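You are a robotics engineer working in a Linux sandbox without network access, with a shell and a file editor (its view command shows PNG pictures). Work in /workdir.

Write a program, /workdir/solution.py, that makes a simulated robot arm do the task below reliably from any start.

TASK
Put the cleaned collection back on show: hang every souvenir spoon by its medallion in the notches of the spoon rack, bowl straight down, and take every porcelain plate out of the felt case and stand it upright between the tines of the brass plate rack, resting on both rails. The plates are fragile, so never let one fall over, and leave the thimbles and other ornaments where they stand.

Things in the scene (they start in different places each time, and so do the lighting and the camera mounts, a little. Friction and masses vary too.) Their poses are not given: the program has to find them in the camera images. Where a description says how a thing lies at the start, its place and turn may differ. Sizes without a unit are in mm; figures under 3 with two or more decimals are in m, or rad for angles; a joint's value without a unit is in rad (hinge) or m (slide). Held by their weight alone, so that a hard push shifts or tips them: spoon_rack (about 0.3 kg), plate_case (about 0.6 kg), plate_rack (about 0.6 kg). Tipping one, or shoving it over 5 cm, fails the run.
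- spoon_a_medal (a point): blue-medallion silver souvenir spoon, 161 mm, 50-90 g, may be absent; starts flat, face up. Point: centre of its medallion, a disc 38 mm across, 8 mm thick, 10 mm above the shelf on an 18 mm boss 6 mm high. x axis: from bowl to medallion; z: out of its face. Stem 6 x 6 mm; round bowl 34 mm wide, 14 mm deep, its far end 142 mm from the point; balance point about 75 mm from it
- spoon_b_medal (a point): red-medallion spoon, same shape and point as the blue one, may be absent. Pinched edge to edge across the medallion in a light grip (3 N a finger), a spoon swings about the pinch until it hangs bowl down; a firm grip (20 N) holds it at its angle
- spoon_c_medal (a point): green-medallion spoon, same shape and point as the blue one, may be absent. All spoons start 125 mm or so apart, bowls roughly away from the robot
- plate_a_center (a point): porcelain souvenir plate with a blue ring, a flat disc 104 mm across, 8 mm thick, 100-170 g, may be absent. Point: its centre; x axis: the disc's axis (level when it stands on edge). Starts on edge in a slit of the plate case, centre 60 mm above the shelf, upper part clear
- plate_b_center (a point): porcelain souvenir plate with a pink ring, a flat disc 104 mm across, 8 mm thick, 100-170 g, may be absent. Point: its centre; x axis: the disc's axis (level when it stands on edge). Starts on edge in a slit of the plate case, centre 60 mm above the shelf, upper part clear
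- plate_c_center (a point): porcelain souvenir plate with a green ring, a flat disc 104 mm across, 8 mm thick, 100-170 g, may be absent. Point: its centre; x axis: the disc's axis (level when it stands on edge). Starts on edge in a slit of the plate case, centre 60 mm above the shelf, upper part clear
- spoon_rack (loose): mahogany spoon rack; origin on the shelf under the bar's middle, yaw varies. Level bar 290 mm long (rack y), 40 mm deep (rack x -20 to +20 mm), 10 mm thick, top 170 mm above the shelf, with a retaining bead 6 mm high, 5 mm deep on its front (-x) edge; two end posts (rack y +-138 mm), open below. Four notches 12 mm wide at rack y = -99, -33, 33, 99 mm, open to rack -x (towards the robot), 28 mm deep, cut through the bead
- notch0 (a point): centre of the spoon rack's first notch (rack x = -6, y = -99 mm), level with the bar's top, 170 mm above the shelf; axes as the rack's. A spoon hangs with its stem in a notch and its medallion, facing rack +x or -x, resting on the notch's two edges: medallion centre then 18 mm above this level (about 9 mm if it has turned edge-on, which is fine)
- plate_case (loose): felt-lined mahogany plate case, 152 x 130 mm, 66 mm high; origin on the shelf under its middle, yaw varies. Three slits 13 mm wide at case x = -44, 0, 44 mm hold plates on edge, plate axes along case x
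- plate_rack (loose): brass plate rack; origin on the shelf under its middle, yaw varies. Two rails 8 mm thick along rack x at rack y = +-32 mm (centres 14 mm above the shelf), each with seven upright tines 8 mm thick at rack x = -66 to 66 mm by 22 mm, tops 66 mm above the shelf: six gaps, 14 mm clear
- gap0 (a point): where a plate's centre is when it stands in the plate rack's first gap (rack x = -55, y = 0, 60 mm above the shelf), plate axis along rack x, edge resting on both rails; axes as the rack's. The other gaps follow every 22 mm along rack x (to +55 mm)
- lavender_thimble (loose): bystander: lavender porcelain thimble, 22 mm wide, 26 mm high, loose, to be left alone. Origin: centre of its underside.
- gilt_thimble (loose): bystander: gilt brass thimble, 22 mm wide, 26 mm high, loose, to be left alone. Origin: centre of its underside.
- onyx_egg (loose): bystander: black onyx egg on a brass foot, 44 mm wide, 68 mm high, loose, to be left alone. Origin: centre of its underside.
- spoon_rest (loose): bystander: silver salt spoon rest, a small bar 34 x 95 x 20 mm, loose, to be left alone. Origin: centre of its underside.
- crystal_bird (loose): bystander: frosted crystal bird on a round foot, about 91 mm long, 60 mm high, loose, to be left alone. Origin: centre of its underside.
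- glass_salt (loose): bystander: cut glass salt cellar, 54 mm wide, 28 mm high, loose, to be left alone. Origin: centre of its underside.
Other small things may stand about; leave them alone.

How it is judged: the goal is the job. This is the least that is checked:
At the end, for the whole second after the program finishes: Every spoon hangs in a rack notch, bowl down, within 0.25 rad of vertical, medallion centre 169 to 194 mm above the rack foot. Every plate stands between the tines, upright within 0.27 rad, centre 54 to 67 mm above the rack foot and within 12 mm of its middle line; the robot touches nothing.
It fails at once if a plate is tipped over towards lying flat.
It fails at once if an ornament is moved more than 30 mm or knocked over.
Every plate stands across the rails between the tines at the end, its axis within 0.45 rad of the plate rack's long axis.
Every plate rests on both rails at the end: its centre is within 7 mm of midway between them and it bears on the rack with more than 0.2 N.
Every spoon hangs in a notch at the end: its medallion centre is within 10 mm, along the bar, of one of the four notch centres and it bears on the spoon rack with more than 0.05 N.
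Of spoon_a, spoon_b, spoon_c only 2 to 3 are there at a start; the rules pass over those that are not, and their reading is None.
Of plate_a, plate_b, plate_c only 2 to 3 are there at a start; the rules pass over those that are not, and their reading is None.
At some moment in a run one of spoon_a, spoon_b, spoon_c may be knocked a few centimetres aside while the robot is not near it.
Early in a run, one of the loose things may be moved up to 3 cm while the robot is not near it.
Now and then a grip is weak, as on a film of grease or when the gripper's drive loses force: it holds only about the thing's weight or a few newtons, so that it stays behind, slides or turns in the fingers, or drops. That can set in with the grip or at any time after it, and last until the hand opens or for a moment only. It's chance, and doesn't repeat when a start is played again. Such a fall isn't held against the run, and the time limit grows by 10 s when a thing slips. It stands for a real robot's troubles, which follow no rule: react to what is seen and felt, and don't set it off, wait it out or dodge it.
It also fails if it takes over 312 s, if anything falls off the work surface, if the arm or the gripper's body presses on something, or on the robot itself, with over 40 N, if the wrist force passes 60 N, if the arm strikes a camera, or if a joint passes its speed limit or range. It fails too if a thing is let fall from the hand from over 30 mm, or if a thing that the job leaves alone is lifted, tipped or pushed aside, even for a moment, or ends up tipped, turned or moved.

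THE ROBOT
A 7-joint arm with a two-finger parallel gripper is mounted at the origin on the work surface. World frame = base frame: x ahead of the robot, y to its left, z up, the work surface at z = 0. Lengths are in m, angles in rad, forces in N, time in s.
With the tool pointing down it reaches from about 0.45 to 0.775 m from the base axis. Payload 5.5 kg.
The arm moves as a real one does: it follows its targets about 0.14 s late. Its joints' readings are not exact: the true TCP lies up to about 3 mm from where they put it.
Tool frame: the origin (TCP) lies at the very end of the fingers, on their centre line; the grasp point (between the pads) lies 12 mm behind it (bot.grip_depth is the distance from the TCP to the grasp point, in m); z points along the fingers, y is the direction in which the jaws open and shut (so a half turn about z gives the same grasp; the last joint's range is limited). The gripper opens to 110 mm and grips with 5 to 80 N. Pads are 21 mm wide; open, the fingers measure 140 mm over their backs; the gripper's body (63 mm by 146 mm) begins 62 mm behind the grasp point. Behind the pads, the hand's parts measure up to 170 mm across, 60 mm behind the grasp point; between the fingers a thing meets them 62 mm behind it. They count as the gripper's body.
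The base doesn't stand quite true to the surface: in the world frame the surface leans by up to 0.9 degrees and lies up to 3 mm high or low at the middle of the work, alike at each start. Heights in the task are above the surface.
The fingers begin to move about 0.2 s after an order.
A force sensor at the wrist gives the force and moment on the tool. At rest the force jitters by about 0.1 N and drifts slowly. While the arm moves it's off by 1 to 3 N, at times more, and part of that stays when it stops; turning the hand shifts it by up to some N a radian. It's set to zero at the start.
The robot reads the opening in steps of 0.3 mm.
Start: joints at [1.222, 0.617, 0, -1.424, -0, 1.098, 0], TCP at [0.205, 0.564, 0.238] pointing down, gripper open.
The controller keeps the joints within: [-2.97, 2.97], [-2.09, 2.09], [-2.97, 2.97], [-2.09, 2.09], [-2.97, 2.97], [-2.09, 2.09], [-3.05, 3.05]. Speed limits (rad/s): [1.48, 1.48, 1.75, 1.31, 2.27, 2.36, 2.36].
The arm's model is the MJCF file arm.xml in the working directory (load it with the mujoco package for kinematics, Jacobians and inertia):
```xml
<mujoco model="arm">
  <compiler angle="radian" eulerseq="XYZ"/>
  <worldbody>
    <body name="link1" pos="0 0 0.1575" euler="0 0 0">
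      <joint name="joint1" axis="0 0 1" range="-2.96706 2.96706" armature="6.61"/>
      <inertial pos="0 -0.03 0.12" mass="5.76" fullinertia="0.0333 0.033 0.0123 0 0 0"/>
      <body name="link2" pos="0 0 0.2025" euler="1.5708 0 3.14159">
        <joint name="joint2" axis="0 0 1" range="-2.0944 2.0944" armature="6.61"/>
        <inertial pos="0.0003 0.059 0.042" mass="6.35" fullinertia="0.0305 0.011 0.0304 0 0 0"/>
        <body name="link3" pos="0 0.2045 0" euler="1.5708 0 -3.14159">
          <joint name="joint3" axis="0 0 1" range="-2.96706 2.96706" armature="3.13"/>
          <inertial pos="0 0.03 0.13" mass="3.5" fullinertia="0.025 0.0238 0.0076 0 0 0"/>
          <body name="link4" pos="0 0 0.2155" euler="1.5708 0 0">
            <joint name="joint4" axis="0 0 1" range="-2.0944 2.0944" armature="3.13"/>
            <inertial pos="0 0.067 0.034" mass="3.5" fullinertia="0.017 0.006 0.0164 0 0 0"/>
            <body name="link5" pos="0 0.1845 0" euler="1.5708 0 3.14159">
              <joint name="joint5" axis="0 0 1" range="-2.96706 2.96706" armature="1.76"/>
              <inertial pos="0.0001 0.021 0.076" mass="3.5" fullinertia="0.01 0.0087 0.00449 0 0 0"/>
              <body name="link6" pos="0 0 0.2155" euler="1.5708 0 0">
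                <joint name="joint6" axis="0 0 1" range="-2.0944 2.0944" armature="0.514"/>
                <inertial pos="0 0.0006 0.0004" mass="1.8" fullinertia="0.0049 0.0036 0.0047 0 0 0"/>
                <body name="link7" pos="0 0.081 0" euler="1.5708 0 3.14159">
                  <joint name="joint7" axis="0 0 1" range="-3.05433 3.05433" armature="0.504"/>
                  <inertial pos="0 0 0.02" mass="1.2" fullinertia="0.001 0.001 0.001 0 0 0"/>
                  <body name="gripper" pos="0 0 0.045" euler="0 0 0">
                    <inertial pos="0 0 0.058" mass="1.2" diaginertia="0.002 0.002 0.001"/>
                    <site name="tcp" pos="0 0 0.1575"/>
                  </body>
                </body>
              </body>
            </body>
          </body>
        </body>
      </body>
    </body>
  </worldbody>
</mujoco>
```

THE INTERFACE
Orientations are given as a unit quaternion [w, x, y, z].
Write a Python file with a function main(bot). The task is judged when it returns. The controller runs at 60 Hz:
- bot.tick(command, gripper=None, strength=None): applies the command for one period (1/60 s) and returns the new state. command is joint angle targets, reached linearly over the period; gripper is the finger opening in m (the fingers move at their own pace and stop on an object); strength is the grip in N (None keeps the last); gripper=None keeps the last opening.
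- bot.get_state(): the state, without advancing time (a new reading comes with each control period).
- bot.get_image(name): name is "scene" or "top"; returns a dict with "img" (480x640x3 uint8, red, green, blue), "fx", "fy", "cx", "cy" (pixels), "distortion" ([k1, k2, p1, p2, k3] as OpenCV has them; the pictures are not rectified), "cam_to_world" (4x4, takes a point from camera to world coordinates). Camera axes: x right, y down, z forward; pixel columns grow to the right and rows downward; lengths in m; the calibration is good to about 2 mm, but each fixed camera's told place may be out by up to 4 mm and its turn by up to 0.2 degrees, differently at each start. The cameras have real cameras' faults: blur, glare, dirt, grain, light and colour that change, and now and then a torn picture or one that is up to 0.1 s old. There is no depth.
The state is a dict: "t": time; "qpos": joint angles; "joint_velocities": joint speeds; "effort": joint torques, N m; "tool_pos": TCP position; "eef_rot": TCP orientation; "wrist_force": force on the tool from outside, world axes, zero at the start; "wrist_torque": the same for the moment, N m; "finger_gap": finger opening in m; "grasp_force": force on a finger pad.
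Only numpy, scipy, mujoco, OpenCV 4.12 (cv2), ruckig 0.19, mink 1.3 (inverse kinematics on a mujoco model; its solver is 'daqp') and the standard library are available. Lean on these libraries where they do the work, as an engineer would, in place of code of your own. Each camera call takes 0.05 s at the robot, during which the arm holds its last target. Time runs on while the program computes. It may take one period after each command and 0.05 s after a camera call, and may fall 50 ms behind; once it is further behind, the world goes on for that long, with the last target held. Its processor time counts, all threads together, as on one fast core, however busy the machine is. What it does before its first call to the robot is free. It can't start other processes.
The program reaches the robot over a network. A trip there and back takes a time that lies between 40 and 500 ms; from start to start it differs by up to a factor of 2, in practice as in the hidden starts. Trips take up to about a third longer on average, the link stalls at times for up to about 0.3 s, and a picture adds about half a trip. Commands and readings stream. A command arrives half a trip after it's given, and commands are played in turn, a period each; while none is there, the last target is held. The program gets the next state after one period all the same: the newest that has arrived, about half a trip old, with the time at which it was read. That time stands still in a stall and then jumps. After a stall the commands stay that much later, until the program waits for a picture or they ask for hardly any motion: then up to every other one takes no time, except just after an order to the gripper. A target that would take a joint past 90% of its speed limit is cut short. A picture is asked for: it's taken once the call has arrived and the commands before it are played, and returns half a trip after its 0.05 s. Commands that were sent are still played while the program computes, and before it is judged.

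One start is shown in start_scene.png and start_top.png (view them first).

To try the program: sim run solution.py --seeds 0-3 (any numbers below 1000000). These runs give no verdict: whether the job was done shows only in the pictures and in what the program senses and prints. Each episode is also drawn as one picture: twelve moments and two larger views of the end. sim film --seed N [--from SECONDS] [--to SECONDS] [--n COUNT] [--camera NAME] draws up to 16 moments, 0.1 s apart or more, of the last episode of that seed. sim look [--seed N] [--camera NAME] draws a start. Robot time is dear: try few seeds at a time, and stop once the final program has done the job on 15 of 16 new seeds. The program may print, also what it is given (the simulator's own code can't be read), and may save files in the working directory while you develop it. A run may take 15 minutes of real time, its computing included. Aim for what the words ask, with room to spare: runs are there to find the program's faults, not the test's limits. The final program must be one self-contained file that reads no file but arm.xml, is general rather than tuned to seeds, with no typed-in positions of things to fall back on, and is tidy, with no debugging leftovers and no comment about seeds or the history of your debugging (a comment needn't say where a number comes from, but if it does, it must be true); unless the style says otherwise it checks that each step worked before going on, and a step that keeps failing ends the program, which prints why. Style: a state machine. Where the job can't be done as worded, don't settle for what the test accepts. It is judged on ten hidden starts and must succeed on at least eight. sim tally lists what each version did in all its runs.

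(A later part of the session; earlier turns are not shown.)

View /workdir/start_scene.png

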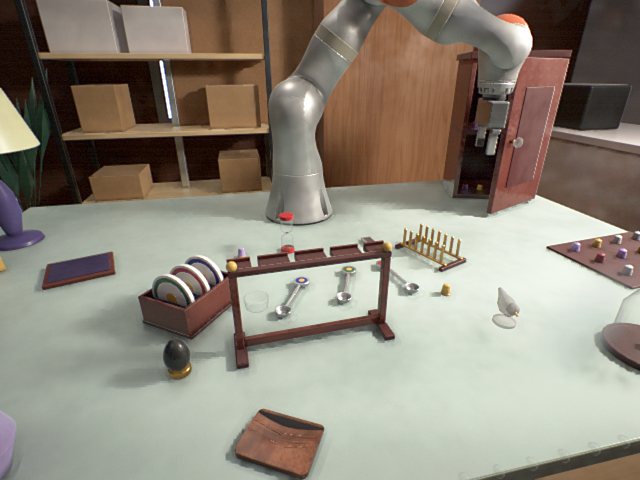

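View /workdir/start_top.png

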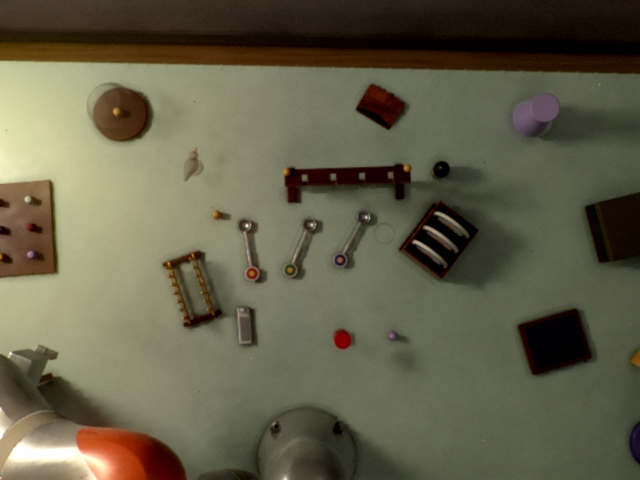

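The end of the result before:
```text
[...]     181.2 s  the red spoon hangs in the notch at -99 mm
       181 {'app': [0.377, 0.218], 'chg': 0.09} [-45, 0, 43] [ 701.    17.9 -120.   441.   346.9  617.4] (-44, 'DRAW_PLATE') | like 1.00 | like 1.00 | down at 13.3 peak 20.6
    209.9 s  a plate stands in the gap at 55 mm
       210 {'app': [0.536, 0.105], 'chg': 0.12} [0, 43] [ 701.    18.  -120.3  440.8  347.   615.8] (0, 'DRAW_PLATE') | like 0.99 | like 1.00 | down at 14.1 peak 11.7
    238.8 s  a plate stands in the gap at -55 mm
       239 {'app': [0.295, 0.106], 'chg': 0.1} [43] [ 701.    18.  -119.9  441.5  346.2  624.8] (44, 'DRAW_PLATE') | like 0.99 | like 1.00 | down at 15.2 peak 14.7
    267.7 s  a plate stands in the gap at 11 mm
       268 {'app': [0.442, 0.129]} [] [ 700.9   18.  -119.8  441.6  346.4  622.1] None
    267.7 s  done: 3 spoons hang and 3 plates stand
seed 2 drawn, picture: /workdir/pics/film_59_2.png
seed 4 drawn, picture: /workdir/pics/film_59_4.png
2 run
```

View /workdir/pics/film_59_4.png

```bash
cd /workdir; python - <<'E'
import pickle,cv2,numpy as np
rec,L=pickle.load(open('data/r4.pkl','rb'))
print([(round(r['t'],1),r['st'][:6]) for r in rec if r['t']<72 or 178<r['t']<212])
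ims=[]
for r in [r for r in rec if r['st']=='enter_notch']+[r for r in rec if r['st']=='carry_plate'][-1:]+[rec[-1]]:
    p=r['hand'][:3,3] if r is not rec[-1] else p
    c=(p-r['cam'][:3,3])@r['cam'][:3,:3];u,v=(r['K']@c/c[2])[:2].astype(int)
    ims.append(cv2.resize(r['img'][v-30:v+100,u-45:u+45],None,fx=5,fy=5,interpolation=cv2.INTER_CUBIC))
cv2.imwrite('pics/b.png',np.vstack([np.hstack(ims[:4]),np.hstack(ims[4:])])[...,::-1])
np.set_printoptions(suppress=True,precision=1,linewidth=150)
for a,b in((61,68),(199,208)):print(L[(L[:,0]>a)&(L[:,0]<b)][::12]*[1,1e3,1e3,1e3,1,1,1,1e3,1])
E
```

View /workdir/pics/b.png

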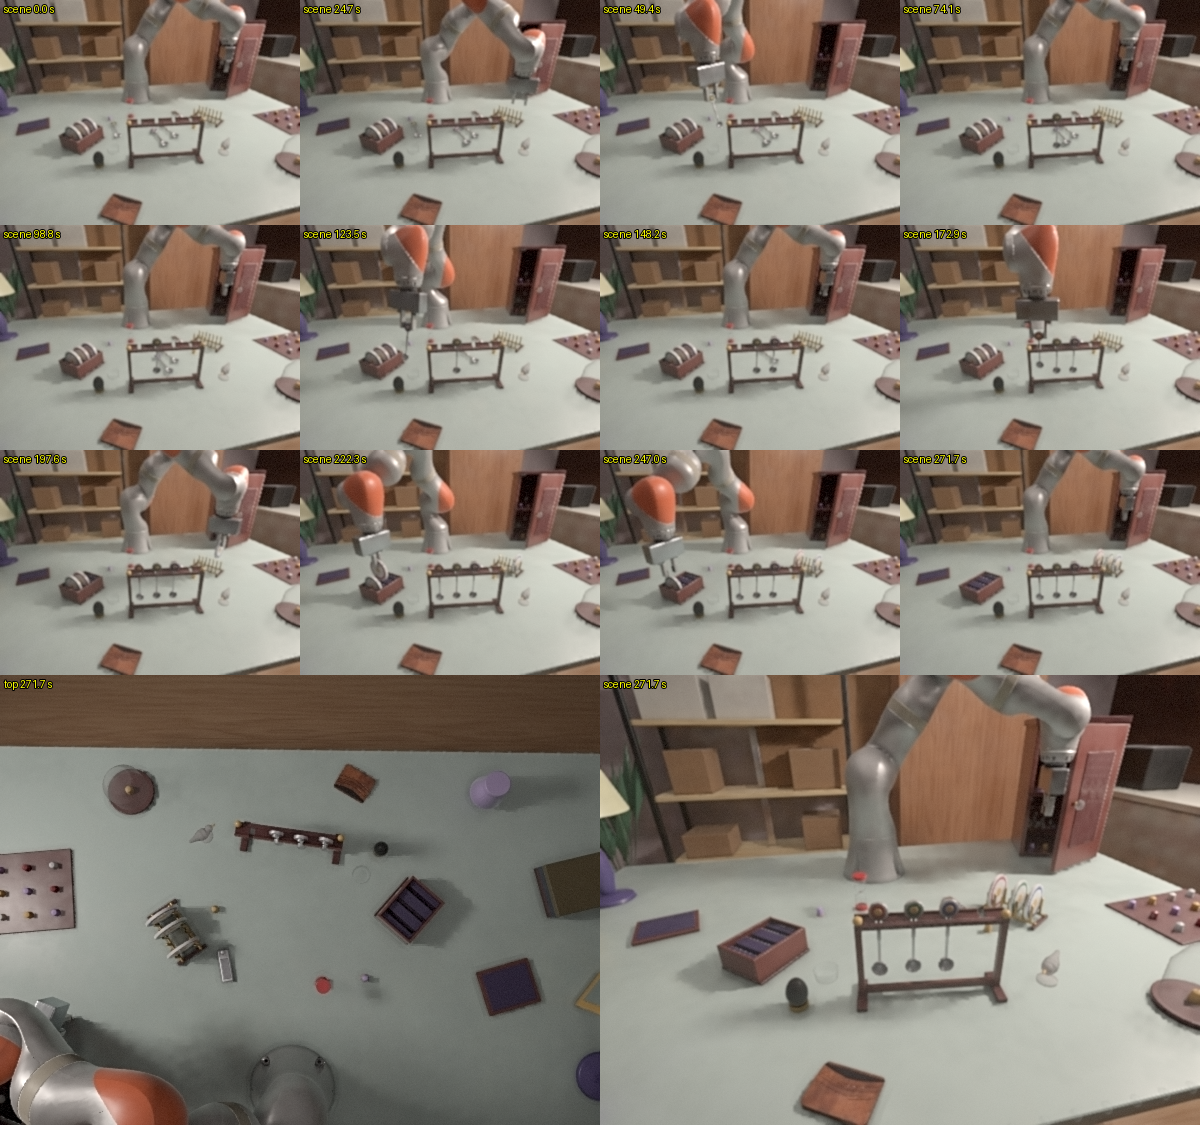

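```text
[(0.5, 'calibr'), (0.5, 'calibr'), (6.2, 'calibr'), (9.2, 'calibr'), (12.6, 'calibr'), (16.7, 'calibr'), (19.6, 'calibr'), (23.1, 'calibr'), (28.3, 'survey'), (28.3, 'survey'), (28.3, 'choose'), (36.6, 'grasp'), (46.6, 'plumb_'), (49.8, 'plumb_'), (53.5, 'plumb_'), (56.5, 'plumb_'), (61.6, 'enter_'), (64.4, 'enter_'), (71.8, 'survey'), (71.8, 'survey'), (71.8, 'choose'), (181.2, 'survey'), (181.2, 'survey'), (181.2, 'choose'), (189.1, 'grasp'), (197.5, 'carry_'), (209.9, 'survey'), (209.9, 'survey'), (209.9, 'choose')]
[[ 61.  646.6  -9.4 209.1   0.4   2.3  -0.9  37.8   5. ]
 [ 61.2 646.7  -9.3 208.7   0.4   2.5  -0.4  37.8   5. ]
 [ 61.4 646.6  -9.3 204.3   0.3   2.2  -1.6  37.8   5. ]
 [ 62.3 646.6  -9.3 202.1   0.6   2.1  -0.7  37.8   5. ]
 [ 62.5 646.6  -9.3 202.1   0.4   2.3  -0.9  37.8   5. ]
 [ 62.7 647.2  -9.4 202.   -0.    2.2  -0.8  37.8   5. ]
 [ 62.9 651.2  -9.8 201.7   0.4   2.4  -0.7  37.8   5. ]
 [ 63.1 658.5 -10.7 201.    0.4   2.6  -0.5  37.8   5. ]
 [ 63.4 666.7 -11.7 200.3   0.2   2.   -0.7  37.8   5. ]
 [ 63.5 674.2 -12.6 199.7   0.4   2.4   0.   37.8   5. ]
 [ 63.8 682.5 -13.6 199.    0.5   2.2  -0.9  37.8   5. ]
 [ 63.9 689.9 -14.4 198.3   0.7   2.1  -0.6  37.8   5. ]
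 [ 64.1 694.9 -15.1 197.8   0.5   2.4  -0.9  37.8   5. ]
 [ 64.3 696.2 -15.2 197.7   0.6   2.3  -0.7  37.8   5. ]
 [ 65.3 696.3 -15.2 197.7   0.4   2.4  -0.7  37.8   5. ]
 [ 65.5 696.3 -15.2 197.5   0.2   2.4  -0.8  37.8   5. ]
 [ 65.7 696.3 -15.2 194.2   0.3   2.3  -0.6  37.8   5. ]
 [ 65.9 696.2 -15.1 189.1   0.2   2.8  -0.8  37.8   5. ]
 [ 66.1 696.2 -15.1 186.3   0.3   2.4  -0.9  37.8   5. ]
 [ 66.3 696.2 -15.1 185.8   0.6   2.4  -0.6  37.8   5. ]
 [ 66.5 696.2 -15.1 185.7   0.3   2.5  -0.7  37.8   5. ]
 [ 66.7 696.2 -15.1 185.5   0.4   2.5  -0.8  37.8   5. ]
 [ 66.9 696.2 -15.1 184.7   0.1   2.5  -0.6  37.8   5. ]
 [ 67.1 696.2 -15.1 183.7   0.4   2.3  -0.6  37.8   5. ]
 [ 67.3 696.2 -15.1 182.4   0.6   2.5  -1.1  37.8   5. ]
 [ 67.5 696.2 -15.1 181.2   0.5   2.5  -1.1  37.8   5. ]
 [ 67.7 696.3 -15.1 180.1   0.    2.6   5.6  37.8   5. ]
 [ 67.9 696.3 -15.1 180.3   0.2   2.4   0.   37.8   5. ]]
[[199.  485.3 378.1 145.    1.   -0.8  -1.7   8.1  12. ]
 [199.2 485.3 378.  138.3   1.1  -1.1  -1.9   8.1  12. ]
 [199.4 485.4 378.  136.5   1.5  -0.6  -1.6   8.1  12. ]
 [199.6 485.4 378.  136.4   1.6  -0.7  -1.7   8.1  12. ]
 [199.8 485.4 378.  136.4   1.7  -0.7  -1.7   8.1  12. ]
 [200.  485.4 378.  136.2   1.7  -0.9  -1.3   8.1  12. ]
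 [200.2 485.4 378.  134.9   1.9  -0.9  -1.5   8.1  12. ]
 [200.4 485.4 378.  132.6   1.5  -0.9  -1.3   8.1  12. ]
 [200.6 485.4 378.1 129.6   1.7  -0.5  -1.5   8.1  12. ]
 [200.8 485.4 378.1 126.5   1.7  -0.6  -1.3   8.1  12. ]
 [201.  485.4 378.1 123.6   1.8  -0.7  -1.3   8.1  12. ]
 [201.2 485.3 378.1 121.    1.7  -0.5  -1.6   8.1  12. ]
 [201.4 485.3 378.1 117.8   1.7  -1.   -1.9   8.1  12. ]
 [201.6 485.3 378.1 116.6   1.8  -0.7  -1.5   8.1  12. ]
 [201.8 485.3 378.1 116.4   2.   -0.6  -1.6   8.1  12. ]
 [202.  485.3 378.1 116.4   1.8  -0.7  -1.7   8.1  12. ]
 [202.2 485.3 378.1 116.2   1.8  -0.7  -1.6   8.1  12. ]
 [202.4 485.3 378.1 114.1   1.5  -0.8  -1.2   8.1  12. ]
 [202.6 485.2 378.1 109.    1.8  -0.8  -1.7   8.1  12. ]
 [202.8 485.2 378.2 101.6   1.6  -0.4  -1.8   8.1  12. ]
 [203.  485.1 378.2  94.9   1.6  -0.5  -1.5   8.1  12. ]
 [203.2 485.1 378.2  88.7   1.4  -0.6  -1.6   8.1  12. ]
 [203.4 485.1 378.2  85.8   1.6  -0.8  -1.6   8.1  12. ]
 [203.6 485.1 378.2  85.4   1.5  -0.6  -1.5   8.1  12. ]
 [203.8 485.1 378.2  85.4   1.6  -0.8  -1.4   8.1  12. ]
 [204.  485.1 378.2  85.4   1.6  -0.8  -1.6   8.1  12. ]
 [204.2 485.1 378.3  85.1   1.7  -0.9  -1.2   8.1  12. ]
 [204.4 485.1 378.3  84.3   1.6  -0.6  -1.5   8.1  12. ]
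 [204.6 485.1 378.3  83.1   1.8  -0.4  -1.4   8.1  12. ]
 [204.8 485.1 378.3  82.    2.1  -1.   -0.7   8.1  12. ]
 [205.  485.5 378.3  81.2   2.   -4.8  17.5   8.1  12. ]
 [205.2 485.2 378.2  82.2   1.5  -0.5  -1.7   8.1  12. ]
 [205.4 485.1 378.2  82.6   1.6  -0.8  -1.6   8.1  12. ]
 [205.6 485.2 378.3  82.7   1.7  -0.7   0.   21.7   0. ]
 [205.8 485.2 378.3  82.7   1.6  -0.9  -0.1  23.9   0. ]
 [206.  485.2 378.3  82.7   1.4  -0.6  -0.2  23.9   0. ]
 [206.2 485.2 378.3  82.9   1.6  -0.6  -0.5  23.9   0. ]
 [206.4 485.1 378.2  89.9   1.3  -0.8  -1.9  23.9   0. ]
 [206.6 485.3 378.1 116.4   1.6  -0.7  -0.9  23.9   0. ]
 [206.8 485.7 378.1 148.2   1.2  -0.    1.9  23.9   0. ]
 [207.  485.7 377.9 163.3   1.7  -0.5   0.5  23.9   0. ]
 [207.2 485.6 377.9 165.3   1.6  -0.8  -0.1  23.9   0. ]
 [207.4 485.5 377.8 167.5   2.2  -0.7  -1.5  23.9   0. ]
 [207.6 485.6 377.8 187.6   1.9  -0.4  -1.   23.9   0. ]
 [207.8 485.8 378.  220.4   0.9  -1.1   1.3  23.9   0. ]]
```

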